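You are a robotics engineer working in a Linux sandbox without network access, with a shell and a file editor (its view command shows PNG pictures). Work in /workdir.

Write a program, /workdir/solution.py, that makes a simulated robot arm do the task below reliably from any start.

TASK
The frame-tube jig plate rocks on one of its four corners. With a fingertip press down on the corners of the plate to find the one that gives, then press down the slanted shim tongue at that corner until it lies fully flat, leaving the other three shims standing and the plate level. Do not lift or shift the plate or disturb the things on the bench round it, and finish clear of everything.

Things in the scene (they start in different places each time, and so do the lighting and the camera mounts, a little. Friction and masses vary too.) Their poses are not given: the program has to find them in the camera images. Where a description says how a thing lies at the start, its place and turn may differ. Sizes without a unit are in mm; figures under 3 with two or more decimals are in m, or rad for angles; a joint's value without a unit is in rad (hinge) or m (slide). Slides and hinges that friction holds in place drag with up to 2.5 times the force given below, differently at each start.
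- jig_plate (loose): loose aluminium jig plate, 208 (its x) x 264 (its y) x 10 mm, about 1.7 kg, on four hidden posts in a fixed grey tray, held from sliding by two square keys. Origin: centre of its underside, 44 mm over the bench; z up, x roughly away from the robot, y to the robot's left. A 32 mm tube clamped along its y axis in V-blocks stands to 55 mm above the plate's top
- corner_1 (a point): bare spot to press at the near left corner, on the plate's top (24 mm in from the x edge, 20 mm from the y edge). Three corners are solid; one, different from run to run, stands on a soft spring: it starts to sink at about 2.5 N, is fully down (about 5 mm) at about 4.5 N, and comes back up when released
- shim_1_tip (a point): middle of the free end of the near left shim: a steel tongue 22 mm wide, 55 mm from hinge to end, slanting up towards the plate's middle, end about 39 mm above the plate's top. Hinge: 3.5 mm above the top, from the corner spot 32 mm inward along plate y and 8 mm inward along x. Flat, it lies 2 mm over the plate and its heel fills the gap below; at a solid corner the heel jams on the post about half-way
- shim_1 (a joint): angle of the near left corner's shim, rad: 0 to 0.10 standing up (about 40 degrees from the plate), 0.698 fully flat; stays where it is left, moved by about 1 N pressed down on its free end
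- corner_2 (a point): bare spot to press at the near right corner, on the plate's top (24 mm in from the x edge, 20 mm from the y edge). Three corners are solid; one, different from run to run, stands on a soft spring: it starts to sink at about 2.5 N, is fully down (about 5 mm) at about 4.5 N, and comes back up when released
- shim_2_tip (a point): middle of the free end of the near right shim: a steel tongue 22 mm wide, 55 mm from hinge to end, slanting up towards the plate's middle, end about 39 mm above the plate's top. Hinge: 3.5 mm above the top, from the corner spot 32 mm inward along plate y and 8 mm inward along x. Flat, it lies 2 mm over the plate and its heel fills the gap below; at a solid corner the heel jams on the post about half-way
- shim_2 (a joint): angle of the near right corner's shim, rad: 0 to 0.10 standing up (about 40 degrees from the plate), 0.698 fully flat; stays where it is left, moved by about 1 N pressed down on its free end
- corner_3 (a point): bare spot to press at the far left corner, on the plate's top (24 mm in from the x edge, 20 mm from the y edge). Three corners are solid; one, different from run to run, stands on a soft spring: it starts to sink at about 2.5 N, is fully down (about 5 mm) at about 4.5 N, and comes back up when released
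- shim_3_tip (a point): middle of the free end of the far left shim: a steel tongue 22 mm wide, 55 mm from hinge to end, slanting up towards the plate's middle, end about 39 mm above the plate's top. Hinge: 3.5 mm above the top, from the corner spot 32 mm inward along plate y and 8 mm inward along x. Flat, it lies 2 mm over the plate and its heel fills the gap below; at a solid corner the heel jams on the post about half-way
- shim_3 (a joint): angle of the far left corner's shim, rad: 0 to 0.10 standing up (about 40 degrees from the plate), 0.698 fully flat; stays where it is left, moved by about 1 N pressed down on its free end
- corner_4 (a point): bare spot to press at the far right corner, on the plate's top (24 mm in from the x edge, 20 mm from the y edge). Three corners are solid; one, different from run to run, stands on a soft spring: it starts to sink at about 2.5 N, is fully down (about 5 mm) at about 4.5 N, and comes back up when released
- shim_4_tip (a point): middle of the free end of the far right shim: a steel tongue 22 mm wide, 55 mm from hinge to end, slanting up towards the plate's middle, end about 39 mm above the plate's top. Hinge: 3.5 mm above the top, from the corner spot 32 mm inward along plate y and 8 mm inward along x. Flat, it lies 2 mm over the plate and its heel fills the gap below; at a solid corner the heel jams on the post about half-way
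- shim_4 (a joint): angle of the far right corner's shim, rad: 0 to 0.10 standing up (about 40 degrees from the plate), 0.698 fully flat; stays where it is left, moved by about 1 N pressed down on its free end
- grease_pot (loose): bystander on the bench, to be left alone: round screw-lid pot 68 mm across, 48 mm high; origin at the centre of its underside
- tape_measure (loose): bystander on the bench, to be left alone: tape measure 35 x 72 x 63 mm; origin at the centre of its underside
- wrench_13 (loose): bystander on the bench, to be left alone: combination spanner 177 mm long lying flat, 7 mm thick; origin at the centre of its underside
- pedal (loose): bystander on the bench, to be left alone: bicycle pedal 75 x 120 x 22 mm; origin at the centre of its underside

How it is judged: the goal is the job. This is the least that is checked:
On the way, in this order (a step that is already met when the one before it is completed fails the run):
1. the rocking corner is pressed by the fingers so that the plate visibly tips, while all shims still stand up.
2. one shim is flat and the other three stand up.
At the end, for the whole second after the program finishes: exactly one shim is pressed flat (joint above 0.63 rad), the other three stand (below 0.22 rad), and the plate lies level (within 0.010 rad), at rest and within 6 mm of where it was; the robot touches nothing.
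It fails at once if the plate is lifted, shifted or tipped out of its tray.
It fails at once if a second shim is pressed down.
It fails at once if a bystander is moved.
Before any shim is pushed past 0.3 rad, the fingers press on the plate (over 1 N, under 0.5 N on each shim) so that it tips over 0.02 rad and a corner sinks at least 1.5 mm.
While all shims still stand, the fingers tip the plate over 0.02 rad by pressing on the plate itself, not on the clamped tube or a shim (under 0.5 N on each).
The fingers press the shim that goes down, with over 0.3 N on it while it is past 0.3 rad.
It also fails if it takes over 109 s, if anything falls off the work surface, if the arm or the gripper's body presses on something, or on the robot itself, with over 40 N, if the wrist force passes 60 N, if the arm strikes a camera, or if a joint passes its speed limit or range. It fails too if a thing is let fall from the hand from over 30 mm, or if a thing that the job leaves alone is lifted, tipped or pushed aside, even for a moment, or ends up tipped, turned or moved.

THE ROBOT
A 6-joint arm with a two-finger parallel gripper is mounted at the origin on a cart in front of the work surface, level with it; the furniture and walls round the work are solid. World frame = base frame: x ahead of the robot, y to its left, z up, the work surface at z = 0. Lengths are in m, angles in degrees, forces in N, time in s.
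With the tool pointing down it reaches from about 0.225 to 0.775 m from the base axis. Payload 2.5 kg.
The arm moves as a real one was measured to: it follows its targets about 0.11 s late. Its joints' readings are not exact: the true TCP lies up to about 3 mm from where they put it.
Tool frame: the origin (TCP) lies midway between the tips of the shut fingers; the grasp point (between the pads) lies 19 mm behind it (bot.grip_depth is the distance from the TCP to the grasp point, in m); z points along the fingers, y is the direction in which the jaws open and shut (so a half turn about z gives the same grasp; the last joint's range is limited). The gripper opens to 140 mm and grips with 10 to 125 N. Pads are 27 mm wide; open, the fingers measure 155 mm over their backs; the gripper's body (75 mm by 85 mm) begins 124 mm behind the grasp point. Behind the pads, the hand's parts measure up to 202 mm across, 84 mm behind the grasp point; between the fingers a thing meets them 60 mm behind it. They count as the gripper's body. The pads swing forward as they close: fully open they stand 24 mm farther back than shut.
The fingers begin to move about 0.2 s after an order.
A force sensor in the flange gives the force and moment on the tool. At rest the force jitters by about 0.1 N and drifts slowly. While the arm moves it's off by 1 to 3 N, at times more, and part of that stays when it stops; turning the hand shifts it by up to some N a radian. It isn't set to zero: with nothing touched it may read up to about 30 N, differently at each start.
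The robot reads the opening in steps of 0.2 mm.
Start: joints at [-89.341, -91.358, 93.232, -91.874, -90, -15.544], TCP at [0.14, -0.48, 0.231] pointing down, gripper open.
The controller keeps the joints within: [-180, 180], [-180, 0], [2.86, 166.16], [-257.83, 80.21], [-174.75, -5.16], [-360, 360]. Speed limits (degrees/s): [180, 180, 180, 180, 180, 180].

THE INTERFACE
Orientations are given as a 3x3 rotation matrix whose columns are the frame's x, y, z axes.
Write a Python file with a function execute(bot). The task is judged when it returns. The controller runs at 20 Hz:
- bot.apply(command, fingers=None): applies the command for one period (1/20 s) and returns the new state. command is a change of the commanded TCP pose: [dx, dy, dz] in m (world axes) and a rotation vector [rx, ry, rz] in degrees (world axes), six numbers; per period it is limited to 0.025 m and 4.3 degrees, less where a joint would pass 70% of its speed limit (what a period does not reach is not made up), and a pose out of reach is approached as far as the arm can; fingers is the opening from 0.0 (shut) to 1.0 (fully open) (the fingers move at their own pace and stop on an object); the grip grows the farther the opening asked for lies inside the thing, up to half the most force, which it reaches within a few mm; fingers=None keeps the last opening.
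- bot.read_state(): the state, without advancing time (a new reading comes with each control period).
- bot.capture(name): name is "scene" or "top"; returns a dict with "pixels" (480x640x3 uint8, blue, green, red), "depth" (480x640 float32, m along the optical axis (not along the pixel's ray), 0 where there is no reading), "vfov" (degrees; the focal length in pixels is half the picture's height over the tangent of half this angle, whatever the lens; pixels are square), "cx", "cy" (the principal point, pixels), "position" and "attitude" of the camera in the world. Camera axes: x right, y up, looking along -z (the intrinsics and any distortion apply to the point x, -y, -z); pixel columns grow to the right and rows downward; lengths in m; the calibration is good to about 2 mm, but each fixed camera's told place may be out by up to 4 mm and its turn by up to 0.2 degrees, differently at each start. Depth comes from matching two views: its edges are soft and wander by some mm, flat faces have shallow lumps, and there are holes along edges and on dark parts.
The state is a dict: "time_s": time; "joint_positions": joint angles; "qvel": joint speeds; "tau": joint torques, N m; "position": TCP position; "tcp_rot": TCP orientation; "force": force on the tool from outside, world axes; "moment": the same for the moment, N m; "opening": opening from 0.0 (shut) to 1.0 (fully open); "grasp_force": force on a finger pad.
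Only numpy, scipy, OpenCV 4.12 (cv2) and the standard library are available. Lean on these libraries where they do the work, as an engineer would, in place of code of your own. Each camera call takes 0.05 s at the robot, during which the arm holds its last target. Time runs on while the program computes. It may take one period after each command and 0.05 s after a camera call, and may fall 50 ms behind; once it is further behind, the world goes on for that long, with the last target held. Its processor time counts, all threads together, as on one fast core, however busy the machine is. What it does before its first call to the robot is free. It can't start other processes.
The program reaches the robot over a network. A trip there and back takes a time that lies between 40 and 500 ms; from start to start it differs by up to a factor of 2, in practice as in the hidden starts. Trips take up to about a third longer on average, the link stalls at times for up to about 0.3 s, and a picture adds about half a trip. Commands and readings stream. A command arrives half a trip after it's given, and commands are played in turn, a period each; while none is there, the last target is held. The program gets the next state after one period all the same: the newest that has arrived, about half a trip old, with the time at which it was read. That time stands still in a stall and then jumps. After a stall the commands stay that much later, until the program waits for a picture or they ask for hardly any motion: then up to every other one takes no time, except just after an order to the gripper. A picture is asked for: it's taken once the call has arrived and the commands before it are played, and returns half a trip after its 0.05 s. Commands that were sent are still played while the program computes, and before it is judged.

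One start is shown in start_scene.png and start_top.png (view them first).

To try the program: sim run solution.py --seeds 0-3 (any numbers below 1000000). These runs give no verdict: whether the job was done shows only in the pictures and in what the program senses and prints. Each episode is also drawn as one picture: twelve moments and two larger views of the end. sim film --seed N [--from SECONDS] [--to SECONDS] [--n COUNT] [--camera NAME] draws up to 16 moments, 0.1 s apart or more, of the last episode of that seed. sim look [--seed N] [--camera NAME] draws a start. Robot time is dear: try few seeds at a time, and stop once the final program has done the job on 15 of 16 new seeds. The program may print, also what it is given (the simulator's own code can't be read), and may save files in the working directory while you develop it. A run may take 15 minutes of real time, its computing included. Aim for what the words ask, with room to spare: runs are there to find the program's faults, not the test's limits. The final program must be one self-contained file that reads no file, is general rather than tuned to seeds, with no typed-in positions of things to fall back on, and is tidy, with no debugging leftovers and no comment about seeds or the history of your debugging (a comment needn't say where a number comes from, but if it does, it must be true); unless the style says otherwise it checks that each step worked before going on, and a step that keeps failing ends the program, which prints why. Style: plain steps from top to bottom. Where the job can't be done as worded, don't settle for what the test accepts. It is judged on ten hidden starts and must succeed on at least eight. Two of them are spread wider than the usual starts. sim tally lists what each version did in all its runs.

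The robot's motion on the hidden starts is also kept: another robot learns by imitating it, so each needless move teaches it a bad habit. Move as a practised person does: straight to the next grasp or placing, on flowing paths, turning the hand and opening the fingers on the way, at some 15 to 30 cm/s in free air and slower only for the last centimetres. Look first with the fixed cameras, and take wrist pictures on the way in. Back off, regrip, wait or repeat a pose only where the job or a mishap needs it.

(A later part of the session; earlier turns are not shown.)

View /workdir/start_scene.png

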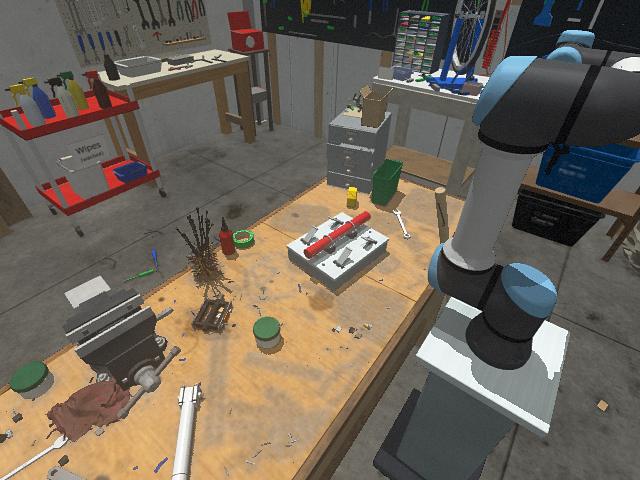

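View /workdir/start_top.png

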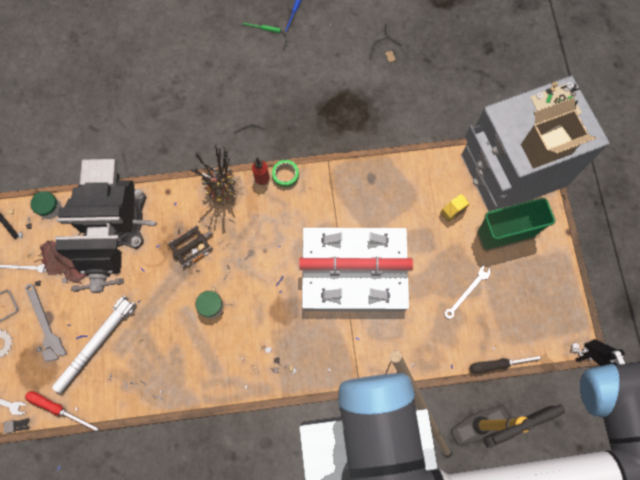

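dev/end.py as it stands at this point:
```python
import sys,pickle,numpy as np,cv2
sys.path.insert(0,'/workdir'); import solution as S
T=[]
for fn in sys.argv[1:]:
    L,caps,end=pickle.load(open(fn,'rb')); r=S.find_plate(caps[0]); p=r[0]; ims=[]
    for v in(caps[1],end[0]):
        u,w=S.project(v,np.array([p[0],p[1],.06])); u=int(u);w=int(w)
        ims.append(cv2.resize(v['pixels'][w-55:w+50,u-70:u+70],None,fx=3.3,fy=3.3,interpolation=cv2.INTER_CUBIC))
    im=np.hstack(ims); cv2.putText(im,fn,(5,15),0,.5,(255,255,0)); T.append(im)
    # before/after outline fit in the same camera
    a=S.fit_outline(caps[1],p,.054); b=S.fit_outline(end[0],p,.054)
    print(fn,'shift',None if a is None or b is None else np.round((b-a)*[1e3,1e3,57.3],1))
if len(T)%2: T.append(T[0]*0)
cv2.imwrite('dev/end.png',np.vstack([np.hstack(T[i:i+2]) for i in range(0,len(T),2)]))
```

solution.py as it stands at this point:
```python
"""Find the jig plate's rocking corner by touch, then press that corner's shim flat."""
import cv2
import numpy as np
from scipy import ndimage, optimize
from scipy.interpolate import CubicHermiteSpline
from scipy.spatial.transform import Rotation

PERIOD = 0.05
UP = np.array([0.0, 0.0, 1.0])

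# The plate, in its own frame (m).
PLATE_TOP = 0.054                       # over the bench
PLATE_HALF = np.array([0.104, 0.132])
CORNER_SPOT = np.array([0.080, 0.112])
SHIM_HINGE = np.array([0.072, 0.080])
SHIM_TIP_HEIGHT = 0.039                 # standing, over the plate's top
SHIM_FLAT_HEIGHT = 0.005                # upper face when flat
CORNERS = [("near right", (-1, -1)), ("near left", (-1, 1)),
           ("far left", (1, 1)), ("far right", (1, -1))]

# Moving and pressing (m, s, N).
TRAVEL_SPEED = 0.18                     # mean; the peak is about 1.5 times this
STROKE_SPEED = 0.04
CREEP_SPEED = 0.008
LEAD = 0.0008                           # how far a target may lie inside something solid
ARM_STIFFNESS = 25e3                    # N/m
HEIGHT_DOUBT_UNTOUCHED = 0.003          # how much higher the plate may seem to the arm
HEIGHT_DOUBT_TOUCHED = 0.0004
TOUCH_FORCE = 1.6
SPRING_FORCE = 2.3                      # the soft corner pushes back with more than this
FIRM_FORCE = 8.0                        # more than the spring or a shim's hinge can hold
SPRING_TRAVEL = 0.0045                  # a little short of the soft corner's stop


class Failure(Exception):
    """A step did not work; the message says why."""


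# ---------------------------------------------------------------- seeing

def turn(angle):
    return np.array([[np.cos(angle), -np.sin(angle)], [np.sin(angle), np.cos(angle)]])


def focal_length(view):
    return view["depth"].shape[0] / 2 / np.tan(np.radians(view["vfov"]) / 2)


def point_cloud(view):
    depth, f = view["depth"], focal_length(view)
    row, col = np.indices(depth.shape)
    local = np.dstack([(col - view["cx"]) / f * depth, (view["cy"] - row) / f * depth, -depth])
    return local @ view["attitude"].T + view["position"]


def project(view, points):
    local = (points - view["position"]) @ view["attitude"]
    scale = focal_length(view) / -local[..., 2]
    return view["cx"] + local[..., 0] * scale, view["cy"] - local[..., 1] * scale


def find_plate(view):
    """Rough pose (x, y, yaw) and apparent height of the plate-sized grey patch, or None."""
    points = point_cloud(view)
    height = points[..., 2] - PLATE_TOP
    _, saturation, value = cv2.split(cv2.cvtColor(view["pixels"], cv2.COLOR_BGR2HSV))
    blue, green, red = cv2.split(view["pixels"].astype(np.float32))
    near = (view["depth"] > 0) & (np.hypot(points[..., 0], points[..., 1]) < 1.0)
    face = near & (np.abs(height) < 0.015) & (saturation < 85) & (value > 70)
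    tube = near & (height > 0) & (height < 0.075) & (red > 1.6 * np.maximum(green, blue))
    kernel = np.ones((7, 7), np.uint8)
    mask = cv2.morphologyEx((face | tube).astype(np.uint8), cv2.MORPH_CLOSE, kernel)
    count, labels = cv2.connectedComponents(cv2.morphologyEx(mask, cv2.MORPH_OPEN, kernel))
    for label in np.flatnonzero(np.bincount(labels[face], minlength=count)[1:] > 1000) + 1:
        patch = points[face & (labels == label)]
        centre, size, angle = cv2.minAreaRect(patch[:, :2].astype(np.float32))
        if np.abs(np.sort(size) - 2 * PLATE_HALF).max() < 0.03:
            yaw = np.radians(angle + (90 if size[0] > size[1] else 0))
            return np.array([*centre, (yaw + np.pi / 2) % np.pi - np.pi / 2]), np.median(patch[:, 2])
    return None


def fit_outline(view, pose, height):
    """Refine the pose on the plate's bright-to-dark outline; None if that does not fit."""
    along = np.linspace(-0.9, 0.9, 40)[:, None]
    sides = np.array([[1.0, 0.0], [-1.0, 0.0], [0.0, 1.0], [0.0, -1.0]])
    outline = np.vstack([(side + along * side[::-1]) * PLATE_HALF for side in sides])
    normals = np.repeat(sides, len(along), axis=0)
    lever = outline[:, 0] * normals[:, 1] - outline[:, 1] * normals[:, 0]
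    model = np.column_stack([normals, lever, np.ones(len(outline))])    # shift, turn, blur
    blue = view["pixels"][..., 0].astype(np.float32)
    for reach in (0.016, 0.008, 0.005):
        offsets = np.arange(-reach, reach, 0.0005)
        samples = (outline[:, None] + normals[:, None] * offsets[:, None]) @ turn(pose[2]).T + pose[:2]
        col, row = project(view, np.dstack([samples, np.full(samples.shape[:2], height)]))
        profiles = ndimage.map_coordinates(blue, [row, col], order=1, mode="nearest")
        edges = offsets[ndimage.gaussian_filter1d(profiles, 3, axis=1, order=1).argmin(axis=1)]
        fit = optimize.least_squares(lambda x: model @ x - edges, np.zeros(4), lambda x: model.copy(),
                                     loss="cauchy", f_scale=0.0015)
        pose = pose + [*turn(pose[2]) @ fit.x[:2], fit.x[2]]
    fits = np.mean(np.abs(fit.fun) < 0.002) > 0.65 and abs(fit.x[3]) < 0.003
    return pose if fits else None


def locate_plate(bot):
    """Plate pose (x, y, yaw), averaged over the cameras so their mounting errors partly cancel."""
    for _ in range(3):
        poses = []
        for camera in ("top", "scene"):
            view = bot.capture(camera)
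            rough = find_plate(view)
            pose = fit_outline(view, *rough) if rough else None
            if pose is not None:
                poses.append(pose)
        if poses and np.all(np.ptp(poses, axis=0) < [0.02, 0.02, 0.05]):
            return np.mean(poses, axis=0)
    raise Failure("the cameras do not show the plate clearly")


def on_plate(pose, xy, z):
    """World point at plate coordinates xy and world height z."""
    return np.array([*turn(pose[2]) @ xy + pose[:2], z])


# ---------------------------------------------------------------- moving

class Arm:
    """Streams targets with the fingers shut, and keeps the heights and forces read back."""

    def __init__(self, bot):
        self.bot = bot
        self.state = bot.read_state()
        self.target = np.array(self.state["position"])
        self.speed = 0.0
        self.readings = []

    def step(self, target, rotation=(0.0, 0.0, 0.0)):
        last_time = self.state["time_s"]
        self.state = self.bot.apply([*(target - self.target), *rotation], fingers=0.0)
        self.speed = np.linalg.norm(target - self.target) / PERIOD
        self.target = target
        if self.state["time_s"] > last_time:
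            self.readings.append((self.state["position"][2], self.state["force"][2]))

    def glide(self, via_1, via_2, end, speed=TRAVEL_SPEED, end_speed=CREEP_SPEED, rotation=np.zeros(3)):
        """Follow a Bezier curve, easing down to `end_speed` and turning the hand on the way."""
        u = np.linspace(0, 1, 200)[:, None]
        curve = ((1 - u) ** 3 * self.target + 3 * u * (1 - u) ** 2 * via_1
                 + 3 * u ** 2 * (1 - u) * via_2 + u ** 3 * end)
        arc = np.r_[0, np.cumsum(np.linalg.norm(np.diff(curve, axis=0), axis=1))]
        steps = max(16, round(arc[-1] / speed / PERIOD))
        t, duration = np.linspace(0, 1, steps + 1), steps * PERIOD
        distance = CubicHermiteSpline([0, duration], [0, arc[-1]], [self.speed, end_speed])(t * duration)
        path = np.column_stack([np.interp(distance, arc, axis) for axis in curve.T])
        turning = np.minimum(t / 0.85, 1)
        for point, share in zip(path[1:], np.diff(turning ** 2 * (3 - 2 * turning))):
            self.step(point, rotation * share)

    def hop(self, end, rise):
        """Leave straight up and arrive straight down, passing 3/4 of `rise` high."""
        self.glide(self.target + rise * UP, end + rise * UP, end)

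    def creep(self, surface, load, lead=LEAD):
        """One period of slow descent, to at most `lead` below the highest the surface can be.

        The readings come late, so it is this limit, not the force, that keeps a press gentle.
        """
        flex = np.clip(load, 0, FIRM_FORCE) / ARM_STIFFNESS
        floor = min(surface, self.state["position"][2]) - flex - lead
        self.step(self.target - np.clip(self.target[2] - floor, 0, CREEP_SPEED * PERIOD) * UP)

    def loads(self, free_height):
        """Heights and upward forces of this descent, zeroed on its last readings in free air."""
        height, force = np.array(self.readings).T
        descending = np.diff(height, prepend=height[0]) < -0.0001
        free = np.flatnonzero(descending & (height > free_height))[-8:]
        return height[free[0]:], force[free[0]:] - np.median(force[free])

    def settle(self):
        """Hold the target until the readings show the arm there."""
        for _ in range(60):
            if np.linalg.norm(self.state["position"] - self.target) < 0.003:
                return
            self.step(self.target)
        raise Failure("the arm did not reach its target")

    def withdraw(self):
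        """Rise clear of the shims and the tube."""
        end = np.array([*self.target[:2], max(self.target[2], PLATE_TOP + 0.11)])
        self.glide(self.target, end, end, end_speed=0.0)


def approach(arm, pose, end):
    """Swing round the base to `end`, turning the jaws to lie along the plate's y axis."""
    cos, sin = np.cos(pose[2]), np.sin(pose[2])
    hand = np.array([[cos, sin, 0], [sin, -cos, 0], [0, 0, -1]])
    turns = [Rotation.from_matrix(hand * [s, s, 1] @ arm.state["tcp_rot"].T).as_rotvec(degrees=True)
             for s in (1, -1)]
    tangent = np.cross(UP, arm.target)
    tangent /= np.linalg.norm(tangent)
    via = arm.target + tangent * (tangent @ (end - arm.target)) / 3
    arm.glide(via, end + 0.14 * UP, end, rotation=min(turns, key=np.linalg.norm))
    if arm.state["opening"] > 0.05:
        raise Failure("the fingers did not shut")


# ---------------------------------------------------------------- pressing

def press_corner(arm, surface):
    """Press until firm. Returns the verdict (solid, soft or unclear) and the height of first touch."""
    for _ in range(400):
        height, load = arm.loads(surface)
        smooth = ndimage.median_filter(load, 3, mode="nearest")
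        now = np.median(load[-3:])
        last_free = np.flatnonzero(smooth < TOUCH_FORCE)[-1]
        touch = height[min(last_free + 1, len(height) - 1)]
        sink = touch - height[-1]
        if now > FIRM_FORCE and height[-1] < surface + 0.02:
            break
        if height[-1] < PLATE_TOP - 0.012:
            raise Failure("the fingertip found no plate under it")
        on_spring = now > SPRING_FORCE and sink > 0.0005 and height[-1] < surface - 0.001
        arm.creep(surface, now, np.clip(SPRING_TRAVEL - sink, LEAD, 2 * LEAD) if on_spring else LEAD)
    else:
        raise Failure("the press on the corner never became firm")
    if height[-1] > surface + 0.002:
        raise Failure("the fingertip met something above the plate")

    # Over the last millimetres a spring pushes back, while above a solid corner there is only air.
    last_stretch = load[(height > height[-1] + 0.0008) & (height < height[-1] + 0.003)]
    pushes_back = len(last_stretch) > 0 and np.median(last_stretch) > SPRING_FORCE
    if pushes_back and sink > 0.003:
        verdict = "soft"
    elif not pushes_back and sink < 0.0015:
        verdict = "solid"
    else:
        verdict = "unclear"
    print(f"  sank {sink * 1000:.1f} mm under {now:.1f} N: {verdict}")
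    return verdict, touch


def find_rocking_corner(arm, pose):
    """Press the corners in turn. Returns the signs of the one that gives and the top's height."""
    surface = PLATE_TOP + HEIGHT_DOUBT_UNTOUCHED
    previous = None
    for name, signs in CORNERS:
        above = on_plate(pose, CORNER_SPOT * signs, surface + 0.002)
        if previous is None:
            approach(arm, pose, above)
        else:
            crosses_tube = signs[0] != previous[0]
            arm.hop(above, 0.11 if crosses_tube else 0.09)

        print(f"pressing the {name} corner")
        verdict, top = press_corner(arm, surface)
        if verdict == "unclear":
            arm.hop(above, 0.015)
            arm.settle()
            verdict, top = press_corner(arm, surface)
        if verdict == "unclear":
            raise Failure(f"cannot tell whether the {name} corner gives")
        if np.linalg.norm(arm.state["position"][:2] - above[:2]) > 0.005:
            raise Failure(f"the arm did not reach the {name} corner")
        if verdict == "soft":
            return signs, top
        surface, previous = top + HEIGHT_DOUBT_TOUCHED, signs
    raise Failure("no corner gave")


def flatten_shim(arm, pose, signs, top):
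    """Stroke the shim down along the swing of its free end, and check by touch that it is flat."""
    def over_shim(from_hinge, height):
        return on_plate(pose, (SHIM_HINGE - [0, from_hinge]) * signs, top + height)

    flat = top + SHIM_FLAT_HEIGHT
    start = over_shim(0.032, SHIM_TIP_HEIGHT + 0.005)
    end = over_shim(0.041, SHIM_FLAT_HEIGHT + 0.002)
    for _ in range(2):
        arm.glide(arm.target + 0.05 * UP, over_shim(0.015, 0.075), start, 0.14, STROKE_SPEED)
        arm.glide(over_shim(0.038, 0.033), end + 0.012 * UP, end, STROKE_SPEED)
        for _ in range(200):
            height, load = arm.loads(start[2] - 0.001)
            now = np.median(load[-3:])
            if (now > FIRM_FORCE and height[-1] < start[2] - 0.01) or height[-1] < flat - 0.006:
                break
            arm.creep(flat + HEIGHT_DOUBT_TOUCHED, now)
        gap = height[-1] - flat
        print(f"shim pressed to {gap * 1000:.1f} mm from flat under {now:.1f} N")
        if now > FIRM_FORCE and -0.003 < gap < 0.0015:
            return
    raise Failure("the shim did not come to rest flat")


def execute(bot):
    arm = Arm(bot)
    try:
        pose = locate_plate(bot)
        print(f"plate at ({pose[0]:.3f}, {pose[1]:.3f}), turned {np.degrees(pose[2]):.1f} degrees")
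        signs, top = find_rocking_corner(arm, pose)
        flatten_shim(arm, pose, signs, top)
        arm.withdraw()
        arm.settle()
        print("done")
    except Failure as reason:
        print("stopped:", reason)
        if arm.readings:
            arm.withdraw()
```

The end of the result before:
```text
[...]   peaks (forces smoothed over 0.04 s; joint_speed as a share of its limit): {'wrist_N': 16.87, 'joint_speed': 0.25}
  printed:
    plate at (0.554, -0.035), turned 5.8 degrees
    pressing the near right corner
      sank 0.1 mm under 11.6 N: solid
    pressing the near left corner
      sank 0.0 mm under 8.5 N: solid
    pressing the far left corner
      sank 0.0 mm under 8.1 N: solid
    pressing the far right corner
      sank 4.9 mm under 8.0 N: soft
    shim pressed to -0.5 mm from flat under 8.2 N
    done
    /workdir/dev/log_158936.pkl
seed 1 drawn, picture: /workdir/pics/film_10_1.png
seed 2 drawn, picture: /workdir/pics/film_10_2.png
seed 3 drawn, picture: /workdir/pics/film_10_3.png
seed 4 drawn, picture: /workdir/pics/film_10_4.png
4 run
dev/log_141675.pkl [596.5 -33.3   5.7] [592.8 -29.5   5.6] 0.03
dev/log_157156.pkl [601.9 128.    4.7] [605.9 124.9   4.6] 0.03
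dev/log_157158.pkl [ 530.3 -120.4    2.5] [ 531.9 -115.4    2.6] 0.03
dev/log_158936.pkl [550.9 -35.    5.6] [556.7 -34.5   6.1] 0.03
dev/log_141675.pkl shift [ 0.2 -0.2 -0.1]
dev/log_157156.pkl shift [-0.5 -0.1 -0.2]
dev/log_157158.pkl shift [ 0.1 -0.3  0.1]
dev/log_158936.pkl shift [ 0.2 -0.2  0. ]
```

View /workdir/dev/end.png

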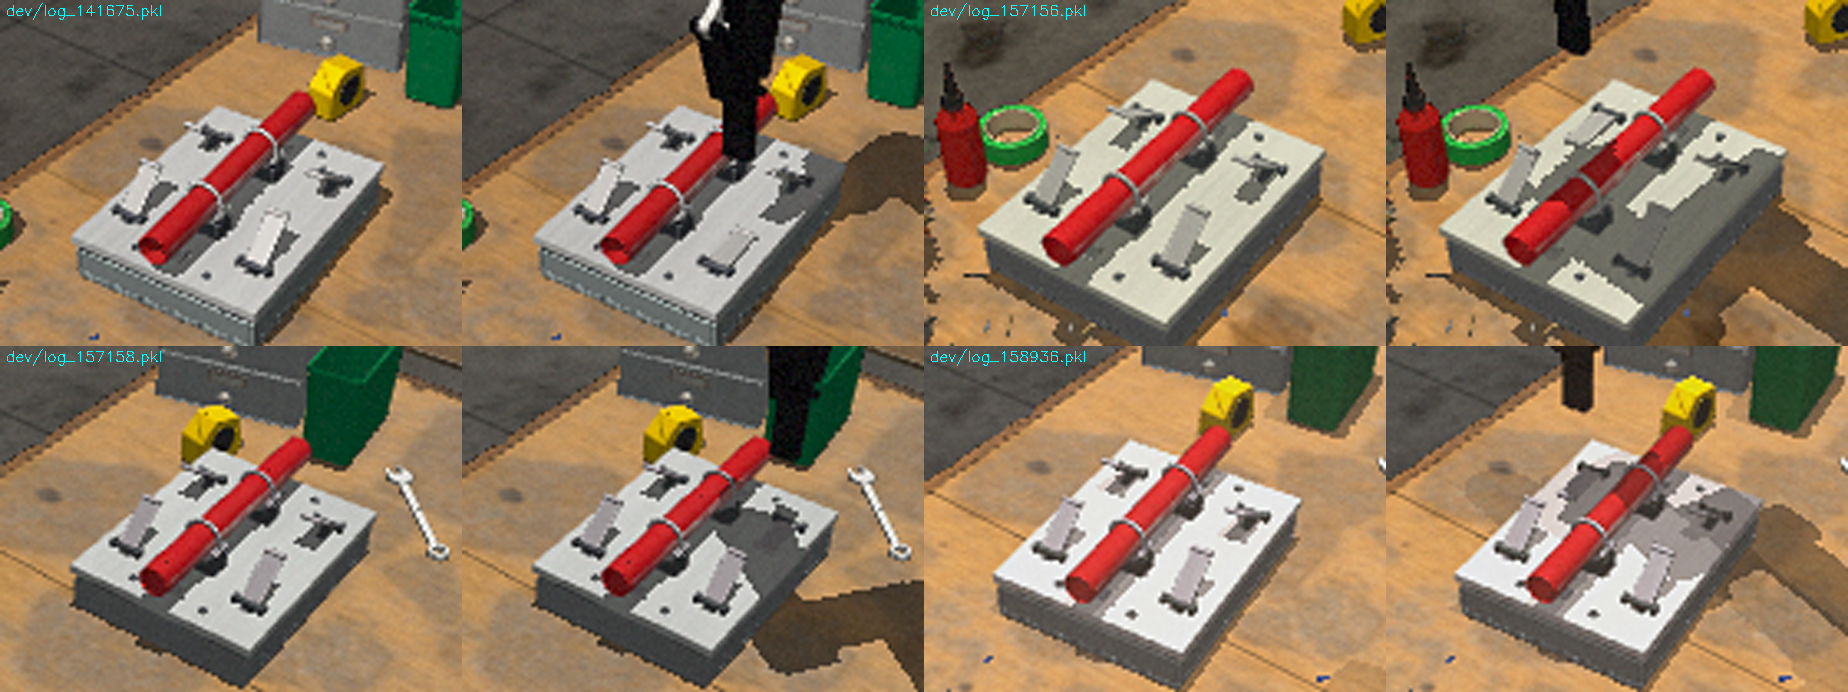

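```bash
cd /workdir; cat > dev/plot.py <<'E'
import sys,pickle,numpy as np,cv2
R=[]
for fn in sys.argv[1:]:
    L=pickle.load(open(fn,'rb'))[0]; im=np.full((300,1800,3),255,np.uint8); t=L[:,0]*65
    def ln(y,c): cv2.polylines(im,[np.c_[t,290-y].astype(np.int32)],False,c,1,cv2.LINE_AA)
    for f in(0,2.3,8): cv2.line(im,(0,int(260-f*12)),(1800,int(260-f*12)),(210,210,210))
    for s in range(28): cv2.putText(im,str(s),(s*65,298),0,.35,(0,0,0))
    ln((L[:,6]-.045)*3000,(0,0,0)); ln((L[:,9]-L[0,9])*12+30,(0,0,255)); cv2.putText(im,fn,(5,15),0,.5,(0,0,0)); R.append(im)
cv2.imwrite('dev/plot.png',np.vstack(R))
E
python3 dev/plot.py dev/log_*.pkl
```

View /workdir/dev/plot.png

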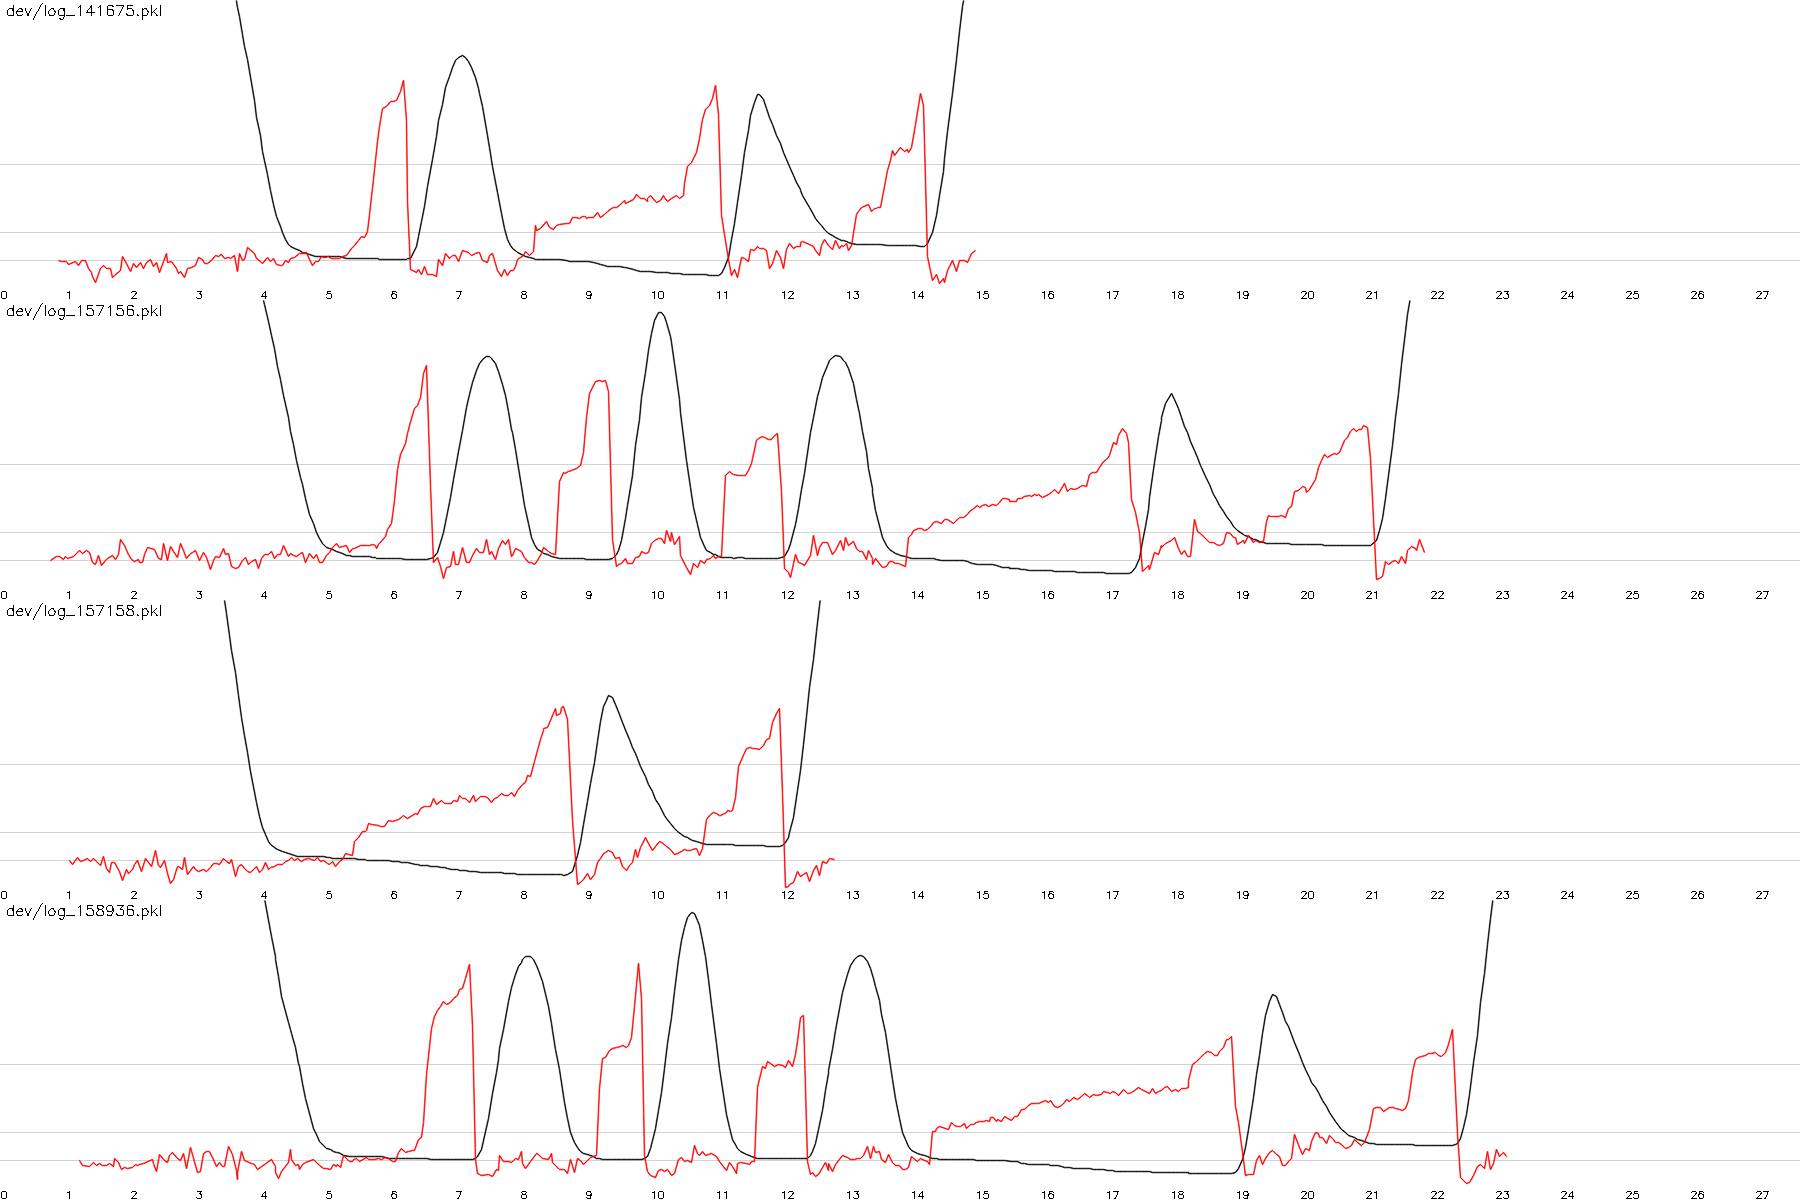

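```bash
cd /workdir; python3 - <<'E'
s=open('solution.py').read()
def rep(a,b):
    global s
    assert s.count(a)==1,a
    s=s.replace(a,b)
rep('''LEAD = 0.0008                           # how far a target may lie inside something solid
''','''LEAD = 0.0008                           # how far a target may lie inside something solid
LEAD_REACH = 0.5                        # beyond this reach the arm is softer and the lead grows
''')
rep('''SPRING_TRAVEL = 0.0045                  # a little short of the soft corner's stop''','''SPRING_TRAVEL = 0.005''')
rep('''    def creep(self, surface, load, lead=LEAD):
        """One period of slow descent, to at most `lead` below the highest the surface can be.

        The readings come late, so it is this limit, not the force, that keeps a press gentle.
        """
''','''    def creep(self, surface, load, free_travel=0.0):
        """One period of slow descent, to only a little below the highest the surface can be.

        The readings come late, so it is this limit, not the force, that keeps a press gentle.
        """
        lead = max(LEAD, LEAD * np.hypot(*self.target[:2]) / LEAD_REACH, free_travel)
''')
rep("np.clip(SPRING_TRAVEL - sink, LEAD, 2 * LEAD) if on_spring else LEAD","min(SPRING_TRAVEL - sink, 3 * LEAD) if on_spring else 0.0")
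rep("arm.creep(flat + HEIGHT_DOUBT_TOUCHED, now)","arm.creep(flat, now)")
open('solution.py','w').write(s)
E
cat solution.py - > dev/t2.py <<'E'

def execute(bot):
    arm=Arm(bot); pose=locate_plate(bot); signs,top=find_rocking_corner(arm,pose); flatten_shim(arm,pose,signs,top)
    arm.withdraw(); arm.settle(); print('top',top,signs)
    for xy,z0,z1 in(((SHIM_HINGE-[0,.046])*signs,.011,.0042),(CORNER_SPOT*signs,.003,-.0006)):
        e=on_plate(pose,xy,top+z0); arm.hop(e,.06); 
        for i in range(15): arm.step(e)
        arm.readings=[]
        while arm.target[2]>top+z1: arm.step(arm.target-.00015*UP)
        for i in range(14): arm.step(arm.target)
        r=np.array(arm.readings); print([(round(float(h-top)*1e3,1),round(float(f-r[:8,1].mean()),1)) for h,f in r[8::2]])
    arm.withdraw()
E
sim run dev/t2.py --seeds 5
```

```text
seed 5: ran (28.35 s)
  peaks (forces smoothed over 0.04 s; joint_speed as a share of its limit): {'wrist_N': 17.17, 'joint_speed': 0.25}
  printed:
    pressing the near right corner
      sank 0.1 mm under 8.6 N: solid
    pressing the near left corner
      sank 0.1 mm under 8.1 N: solid
    pressing the far left corner
      sank 5.0 mm under 8.4 N: soft
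    shim pressed to -0.6 mm from flat under 8.3 N
    top 0.055424420533366665 (1, 1)
    [(10.9, -0.3), (10.7, -0.1), (10.4, -0.3), (10.2, -0.1), (9.8, 0.1), (9.6, -0.2), (9.2, -0.1), (8.9, -0.2), (8.7, -0.0), (8.4, 0.1), (8.1, 0.4), (7.8, 0.1), (7.5, 0.4), (7.1, 0.1), (6.8, 1.1), (6.7, 2.8), (6.6, 3.7), (6.3, 4.9), (6.1, 5.9), (5.9, 7.3), (5.7, 8.7), (5.6, 9.8), (5.3, 11.9), (5.2, 12.6), (5.2, 12.6), (5.2, 12.9)]
    [(2.9, 0.1), (2.7, 0.3), (2.4, -0.2), (2.1, 0.2), (1.8, -0.3), (1.5, -0.1), (1.2, -0.4), (0.9, -0.4), (0.6, -0.3), (0.4, -0.1), (0.2, 2.0), (-0.1, 2.2), (-0.3, 4.4), (-0.3, 5.3), (-0.3, 4.9), (-0.3, 5.2)]
seed 5 drawn, picture: /workdir/pics/film_11_5.png
1 run
```

```bash
cd /workdir; sed -i 's/start = over_shim(0.032,/start = over_shim(0.030,/; s/end = over_shim(0.041,/end = over_shim(0.037,/; s/over_shim(0.038, 0.033)/over_shim(0.035, 0.033)/; s/over_shim(0.015, 0.075)/over_shim(0.014, 0.075)/' solution.py
cat solution.py - > dev/t2.py <<'E'

def execute(bot):
    arm=Arm(bot); pose=locate_plate(bot); signs,top=find_rocking_corner(arm,pose); flatten_shim(arm,pose,signs,top)
    arm.withdraw(); arm.settle(); print('top',top,signs)
    for d,z0,z1 in((.037,.009,.0042),(.055,.0105,.0056),(.024,.009,.0042)):
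        e=on_plate(pose,(SHIM_HINGE-[0,d])*signs,top+z0); arm.hop(e,.02); 
        for i in range(15): arm.step(e)
        arm.readings=[]
        while arm.target[2]>top+z1: arm.step(arm.target-.00015*UP)
        for i in range(14): arm.step(arm.target)
        r=np.array(arm.readings); print(d,[(round(float(h-top)*1e3,1),round(float(f-r[:8,1].mean()),1)) for h,f in r[8::2]])
    arm.withdraw()
E
sim run dev/t2.py --seeds 5
```

```text
seed 5: ran (32.01 s)
  peaks (forces smoothed over 0.04 s; joint_speed as a share of its limit): {'wrist_N': 17.17, 'joint_speed': 0.25}
  printed:
    pressing the near right corner
      sank 0.1 mm under 8.6 N: solid
    pressing the near left corner
      sank 0.1 mm under 8.1 N: solid
    pressing the far left corner
      sank 5.0 mm under 8.4 N: soft
    shim pressed to -0.6 mm from flat under 8.7 N
    top 0.055424420533366665 (1, 1)
    0.037 [(8.9, -0.2), (8.7, -0.1), (8.4, -0.3), (8.2, -0.1), (7.8, 0.1), (7.6, -0.2), (7.2, -0.1), (6.9, -0.2), (6.7, -0.0), (6.4, 0.1), (6.1, 0.4), (5.8, 0.1), (5.5, 0.4), (5.1, 1.8), (5.0, 3.6), (4.8, 4.3), (4.7, 5.9), (4.6, 7.7), (4.6, 7.5), (4.6, 7.5)]
    0.055 [(10.5, 0.0), (10.2, -0.2), (9.9, 0.0), (9.6, -0.1), (9.3, -0.1), (9.0, 0.1), (8.7, 0.2), (8.4, -0.2), (8.1, 0.0), (7.8, -0.3), (7.5, -0.2), (7.2, -0.5), (7.0, 2.3), (6.9, 3.7), (6.6, 4.2), (6.5, 5.2), (6.3, 7.1), (6.2, 8.1), (6.2, 8.1), (6.2, 7.5)]
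    0.024 [(9.0, 0.5), (8.8, -0.1), (8.6, -0.2), (8.2, -0.3), (7.9, 0.0), (7.7, -0.0), (7.3, -0.4), (7.0, -0.5), (6.7, 0.1), (6.5, 0.2), (6.1, 0.2), (5.8, 0.1), (5.4, 0.1), (5.2, 0.1), (5.1, 3.0), (4.8, 4.1), (4.7, 7.3), (4.7, 8.1), (4.7, 8.1), (4.7, 7.9)]
seed 5 drawn, picture: /workdir/pics/film_12_5.png
1 run
```

```bash
cd /workdir; python3 - <<'E'
s=open('solution.py').read()
s=s.replace('''# upper face when flat
''','''# upper face when flat
SHIM_LIP = 0.0025                       # allowance for the raised lip at the free end
''').replace("SHIM_FLAT_HEIGHT + 0.002)","SHIM_FLAT_HEIGHT + SHIM_LIP)").replace("< gap < 0.0015","< gap < SHIM_LIP")
open('solution.py','w').write(s)
E
cat > dev/ends.py <<'E'
import sys,cv2,numpy as np
T=[]
for fn in sys.argv[1:]:
    im=cv2.imread(fn)[675:,600:]; b,g,r=cv2.split(im.astype(int))
    m=((r>150)&(r>2.5*g)&(r>2.5*b)).astype(np.uint8); m[:150]=0; m[:,:215]=0; m[330:]=0
    m=cv2.dilate(m,np.ones((9,9))); n,l,st,c=cv2.connectedComponentsWithStats(m); u,v=c[1+st[1:,2].argmax()].astype(int)
    t=cv2.resize(im[v-45:v+60,u-70:u+70],None,fx=3.4,fy=3.4,interpolation=cv2.INTER_CUBIC); cv2.putText(t,fn[5:],(5,15),0,.5,(255,255,0)); T.append(t)
cv2.imwrite('dev/end.png',np.vstack([np.hstack(T[i:i+4]) for i in range(0,len(T),4)]))
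E
sim run solution.py --seeds 100-107 | grep -v pressing; python3 dev/ends.py pics/film_*_10[0-7].png
```

View /workdir/dev/end.png

```text
seed 100: ran (12.67 s)
  peaks (forces smoothed over 0.04 s; joint_speed as a share of its limit): {'wrist_N': 14.98, 'joint_speed': 0.17}
  printed:
    plate at (0.602, -0.077), turned -18.4 degrees
      sank 5.4 mm under 8.4 N: soft
    shim pressed to -0.7 mm from flat under 10.8 N
    done
seed 101: ran (22.51 s)
  peaks (forces smoothed over 0.04 s; joint_speed as a share of its limit): {'wrist_N': 17.27, 'joint_speed': 0.28}
  printed:
    plate at (0.612, 0.098), turned 11.3 degrees
      sank 0.1 mm under 8.7 N: solid
      sank 0.0 mm under 8.1 N: solid
      sank 0.1 mm under 8.8 N: solid
      sank 5.0 mm under 9.0 N: soft
    shim pressed to -0.7 mm from flat under 8.7 N
    done
seed 102: ran (14.8 s)
  peaks (forces smoothed over 0.04 s; joint_speed as a share of its limit): {'wrist_N': 18.15, 'joint_speed': 0.18}
  printed:
    plate at (0.572, -0.055), turned -21.9 degrees
      sank 5.1 mm under 8.2 N: soft
    shim pressed to -0.5 mm from flat under 8.2 N
    done
seed 103: ran (16.78 s)
  peaks (forces smoothed over 0.04 s; joint_speed as a share of its limit): {'wrist_N': 17.95, 'joint_speed': 0.17}
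  printed:
    plate at (0.554, -0.138), turned 10.6 degrees
      sank 0.1 mm under 12.1 N: solid
      sank 5.4 mm under 9.8 N: soft
    shim pressed to -0.6 mm from flat under 8.2 N
    done
seed 104: ran (22.06 s)
  peaks (forces smoothed over 0.04 s; joint_speed as a share of its limit): {'wrist_N': 19.75, 'joint_speed': 0.26}
  printed:
    plate at (0.576, 0.083), turned 7.1 degrees
      sank 0.1 mm under 10.4 N: solid
      sank 0.1 mm under 9.0 N: solid
      sank 5.0 mm under 10.1 N: soft
    shim pressed to -0.6 mm from flat under 8.8 N
    done
seed 105: ran (22.02 s)
  peaks (forces smoothed over 0.04 s; joint_speed as a share of its limit): {'wrist_N': 18.29, 'joint_speed': 0.24}
  printed:
    plate at (0.581, 0.134), turned -14.4 degrees
      sank 0.1 mm under 9.6 N: solid
      sank 0.0 mm under 9.3 N: solid
      sank 5.1 mm under 8.2 N: soft
    shim pressed to -0.6 mm from flat under 8.3 N
    done
seed 106: ran (19.04 s)
  peaks (forces smoothed over 0.04 s; joint_speed as a share of its limit): {'wrist_N': 18.61, 'joint_speed': 0.26}
  printed:
    plate at (0.582, -0.018), turned -8.7 degrees
      sank 0.1 mm under 10.2 N: solid
      sank 0.0 mm under 8.8 N: solid
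      sank 5.0 mm under 8.5 N: soft
    shim pressed to -0.7 mm from flat under 9.9 N
    done
seed 107: ran (12.72 s)
  peaks (forces smoothed over 0.04 s; joint_speed as a share of its limit): {'wrist_N': 15.27, 'joint_speed': 0.18}
  printed:
    plate at (0.566, -0.032), turned -8.2 degrees
      sank 5.2 mm under 8.6 N: soft
    shim pressed to -0.6 mm from flat under 8.9 N
    done
seed 100 drawn, picture: /workdir/pics/film_20_100.png
seed 101 drawn, picture: /workdir/pics/film_20_101.png
seed 102 drawn, picture: /workdir/pics/film_20_102.png
seed 103 drawn, picture: /workdir/pics/film_20_103.png
seed 104 drawn, picture: /workdir/pics/film_20_104.png
seed 105 drawn, picture: /workdir/pics/film_20_105.png
seed 106 drawn, picture: /workdir/pics/film_20_106.png
seed 107 drawn, picture: /workdir/pics/film_20_107.png
8 run
```

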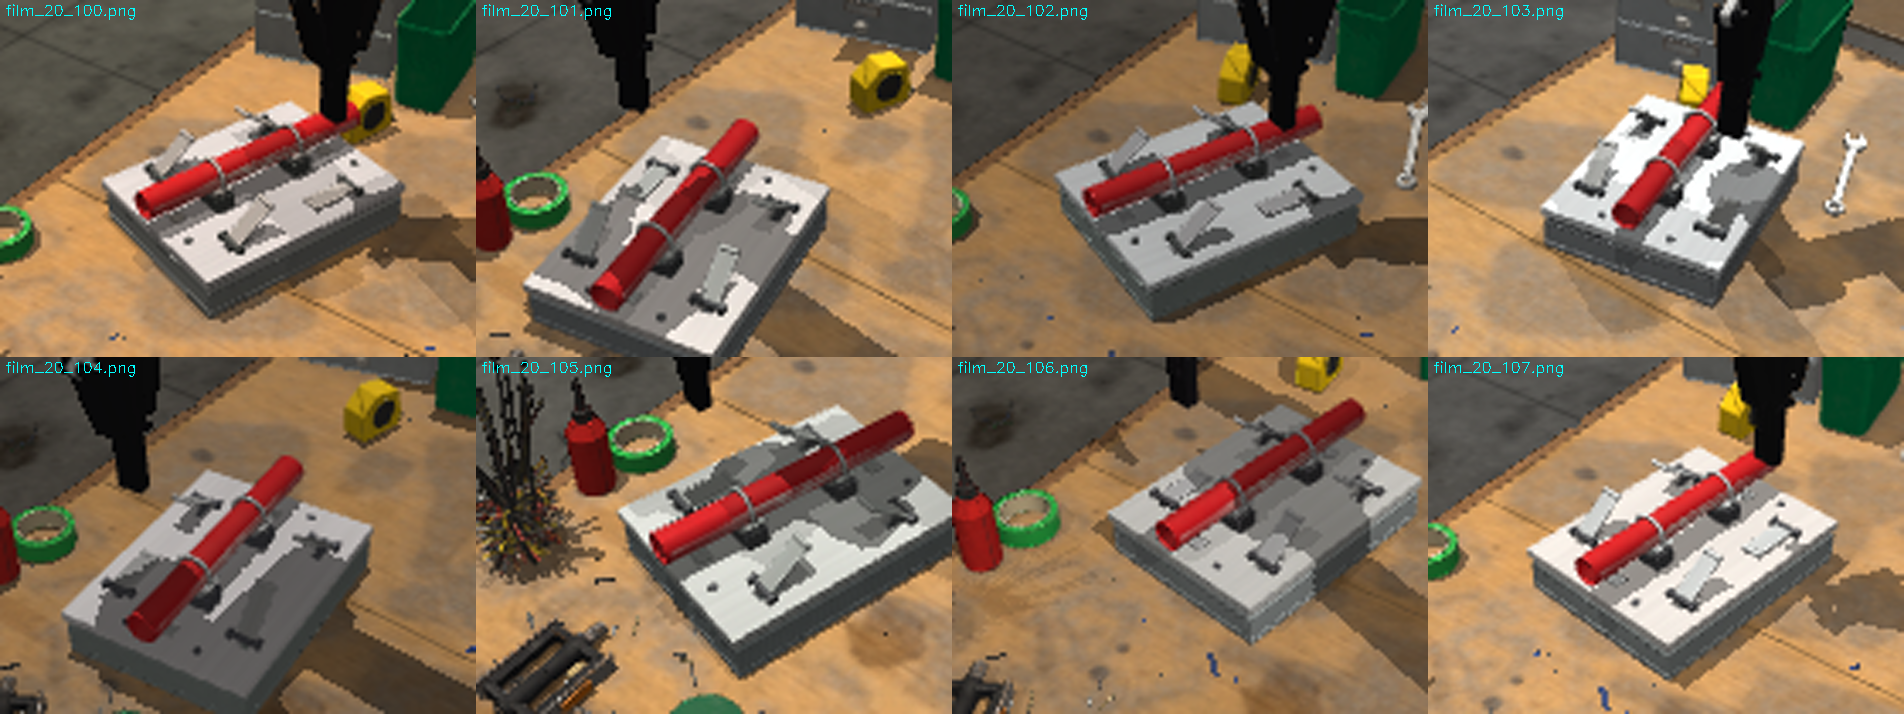

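```bash
cd /workdir; cat > dev/stress.py <<'E'
import sys,glob,pickle,numpy as np
sys.path.insert(0,'/workdir'); import solution as S
def est(v):
    r=S.find_plate(v); return S.fit_outline(v,*r) if r else None
for fn in sorted(glob.glob('dev/cap_*.pkl'))+['dev/log_158936.pkl']:
    d=pickle.load(open(fn,'rb')); V=(d['top'],d['scene']) if isinstance(d,dict) else d[1][:2]
    for v in V:
        p0=est(v); o=[]
        for g in([.4]*3,[.6]*3,[1.4]*3,[1.8]*3,[.75,.9,1.05],[1.1,1,.8]):
            w=dict(v,pixels=np.clip(v['pixels']*np.array(g),0,255).astype(np.uint8)); p=est(w)
            o.append('FAIL' if p is None else '%.1f'%(np.linalg.norm((p-p0)[:2])*1e3))
        print(o)
E
python3 dev/stress.py
```

```text
['0.1', '0.0', '0.3', '0.8', '0.4', '0.0']
['0.2', '0.0', '0.0', '0.2', 'FAIL', '0.0']
['0.1', '0.0', '0.4', '1.3', '0.0', '0.1']
['0.0', '0.1', '0.5', '1.1', '0.1', '0.1']
['0.1', '0.0', '0.3', '0.9', '0.0', '0.1']
['0.1', '0.2', '0.1', '0.1', '0.0', '0.0']
['0.1', '0.0', '0.4', 'FAIL', '0.0', '0.0']
['0.1', '0.2', '0.1', '3.9', '0.0', '0.0']
['0.0', '0.0', '0.4', '1.3', '0.0', '0.1']
['0.0', '0.2', '0.1', '0.2', '0.1', '0.1']
```

```bash
cd /workdir; sim run solution.py --seeds 108-115 | grep -v -e pressing -e drawn -e printed; python3 dev/ends.py pics/film_*_10[89].png pics/film_*_11[0-5].png; sim tally; sed -n 1,40p solution.py
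```

View /workdir/dev/end.png

```text
seed 108: ran (17.37 s)
  peaks (forces smoothed over 0.04 s; joint_speed as a share of its limit): {'wrist_N': 17.83, 'joint_speed': 0.17}
    plate at (0.561, -0.083), turned 0.9 degrees
      sank 0.1 mm under 8.3 N: solid
      sank 5.3 mm under 10.4 N: soft
    shim pressed to -0.4 mm from flat under 8.0 N
    done
seed 109: ran (17.72 s)
  peaks (forces smoothed over 0.04 s; joint_speed as a share of its limit): {'wrist_N': 19.22, 'joint_speed': 0.19}
    plate at (0.494, 0.095), turned 15.6 degrees
      sank 0.1 mm under 9.3 N: solid
      sank 5.2 mm under 9.9 N: soft
    shim pressed to -0.5 mm from flat under 8.1 N
    done
seed 110: ran (14.67 s)
  peaks (forces smoothed over 0.04 s; joint_speed as a share of its limit): {'wrist_N': 15.85, 'joint_speed': 0.2}
    plate at (0.496, 0.112), turned 16.0 degrees
      sank 5.3 mm under 9.8 N: soft
    shim pressed to -0.6 mm from flat under 8.2 N
    done
seed 111: ran (17.46 s)
  peaks (forces smoothed over 0.04 s; joint_speed as a share of its limit): {'wrist_N': 16.64, 'joint_speed': 0.24}
    plate at (0.523, -0.150), turned -18.7 degrees
      sank 0.1 mm under 10.9 N: solid
      sank 0.1 mm under 8.1 N: solid
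      sank 5.0 mm under 9.7 N: soft
    shim pressed to -0.7 mm from flat under 9.3 N
    done
seed 112: ran (15.37 s)
  peaks (forces smoothed over 0.04 s; joint_speed as a share of its limit): {'wrist_N': 16.88, 'joint_speed': 0.18}
    plate at (0.586, 0.006), turned -18.3 degrees
      sank 0.1 mm under 10.2 N: solid
      sank 5.0 mm under 8.2 N: soft
    shim pressed to -0.4 mm from flat under 8.3 N
    done
seed 113: ran (20.83 s)
  peaks (forces smoothed over 0.04 s; joint_speed as a share of its limit): {'wrist_N': 16.84, 'joint_speed': 0.24}
    plate at (0.508, 0.033), turned 7.7 degrees
      sank 0.1 mm under 8.7 N: solid
      sank 0.1 mm under 8.5 N: solid
      sank 5.1 mm under 9.6 N: soft
    shim pressed to -0.5 mm from flat under 8.9 N
    done
seed 114: ran (21.04 s)
  peaks (forces smoothed over 0.04 s; joint_speed as a share of its limit): {'wrist_N': 18.73, 'joint_speed': 0.25}
    plate at (0.558, -0.079), turned -7.2 degrees
      sank 0.1 mm under 9.0 N: solid
      sank 0.0 mm under 8.0 N: solid
      sank 5.0 mm under 8.8 N: soft
    shim pressed to -0.6 mm from flat under 8.6 N
    done
seed 115: ran (14.15 s)
  peaks (forces smoothed over 0.04 s; joint_speed as a share of its limit): {'wrist_N': 14.09, 'joint_speed': 0.18}
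    plate at (0.624, 0.073), turned 7.4 degrees
      sank 5.3 mm under 9.9 N: soft
    shim pressed to -0.5 mm from flat under 8.1 N
    done
8 run
version 1, dev/cap.py: 4 runs, on seeds 0-3; peak wrist force 0 N, highest fall 0 mm, largest shift of a thing to be left alone 0 mm
version 2, dev/exp1.py: 1 runs, on seeds 0; peak wrist force 36 N, highest fall 0 mm, largest shift of a thing to be left alone 1 mm
version 3, dev/t.py: 1 runs, on seeds 0; peak wrist force 19 N, highest fall 0 mm, largest shift of a thing to be left alone 0 mm
version 4, dev/t.py: 4 runs, on seeds 1-4; peak wrist force 17 N, highest fall 0 mm, largest shift of a thing to be left alone 1 mm
version 5, dev/t2.py: 1 runs, on seeds 5; peak wrist force 17 N, highest fall 0 mm, largest shift of a thing to be left alone 1 mm
version 6, dev/t2.py: 1 runs, on seeds 5; peak wrist force 17 N, highest fall 0 mm, largest shift of a thing to be left alone 1 mm
version 7, solution.py as it stands: 16 runs, on seeds 100-115; peak wrist force 20 N, highest fall 0 mm, largest shift of a thing to be left alone 1 mm
"""Find the jig plate's rocking corner by touch, then press that corner's shim flat."""
import cv2
import numpy as np
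from scipy import ndimage, optimize
from scipy.interpolate import CubicHermiteSpline
from scipy.spatial.transform import Rotation

PERIOD = 0.05
UP = np.array([0.0, 0.0, 1.0])

# The plate, in its own frame (m).
PLATE_TOP = 0.054                       # over the bench
PLATE_HALF = np.array([0.104, 0.132])
CORNER_SPOT = np.array([0.080, 0.112])
SHIM_HINGE = np.array([0.072, 0.080])
SHIM_TIP_HEIGHT = 0.039                 # standing, over the plate's top
SHIM_FLAT_HEIGHT = 0.005                # upper face when flat
SHIM_LIP = 0.0025                       # allowance for the raised lip at the free end
CORNERS = [("near right", (-1, -1)), ("near left", (-1, 1)),
           ("far left", (1, 1)), ("far right", (1, -1))]

# Moving and pressing (m, s, N).
TRAVEL_SPEED = 0.18                     # mean; the peak is about 1.5 times this
STROKE_SPEED = 0.04
CREEP_SPEED = 0.008
LEAD = 0.0008                           # how far a target may lie inside something solid
LEAD_REACH = 0.5                        # beyond this reach the arm is softer and the lead grows
ARM_STIFFNESS = 25e3                    # N/m
HEIGHT_DOUBT_UNTOUCHED = 0.003          # how much higher the plate may seem to the arm
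HEIGHT_DOUBT_TOUCHED = 0.0004
TOUCH_FORCE = 1.6
SPRING_FORCE = 2.3                      # the soft corner pushes back with more than this
FIRM_FORCE = 8.0                        # more than the spring or a shim's hinge can hold
SPRING_TRAVEL = 0.005


class Failure(Exception):
    """A step did not work; the message says why."""
```

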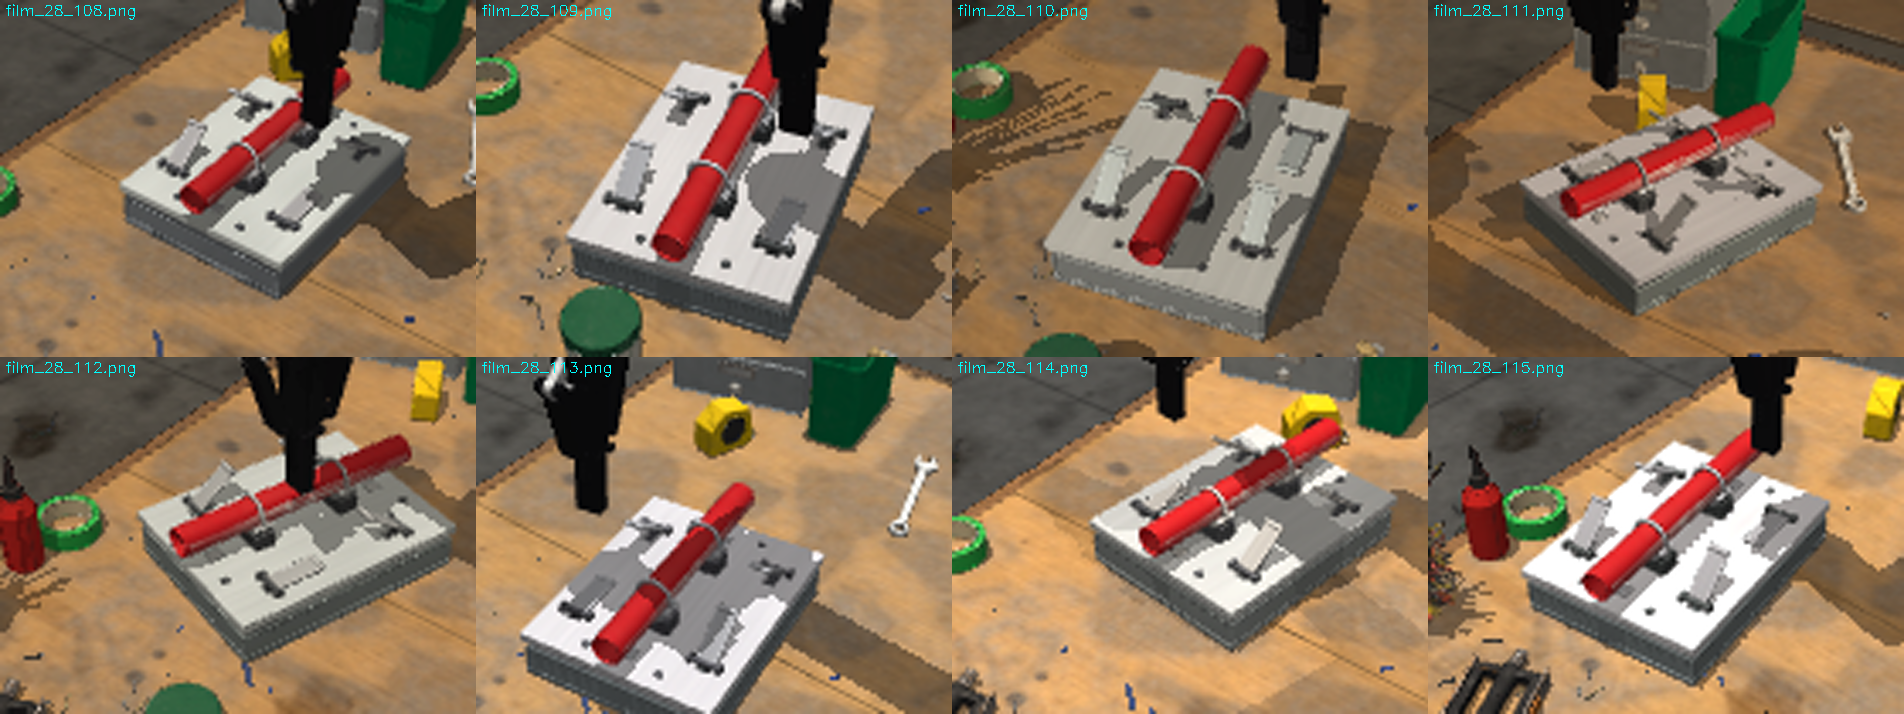

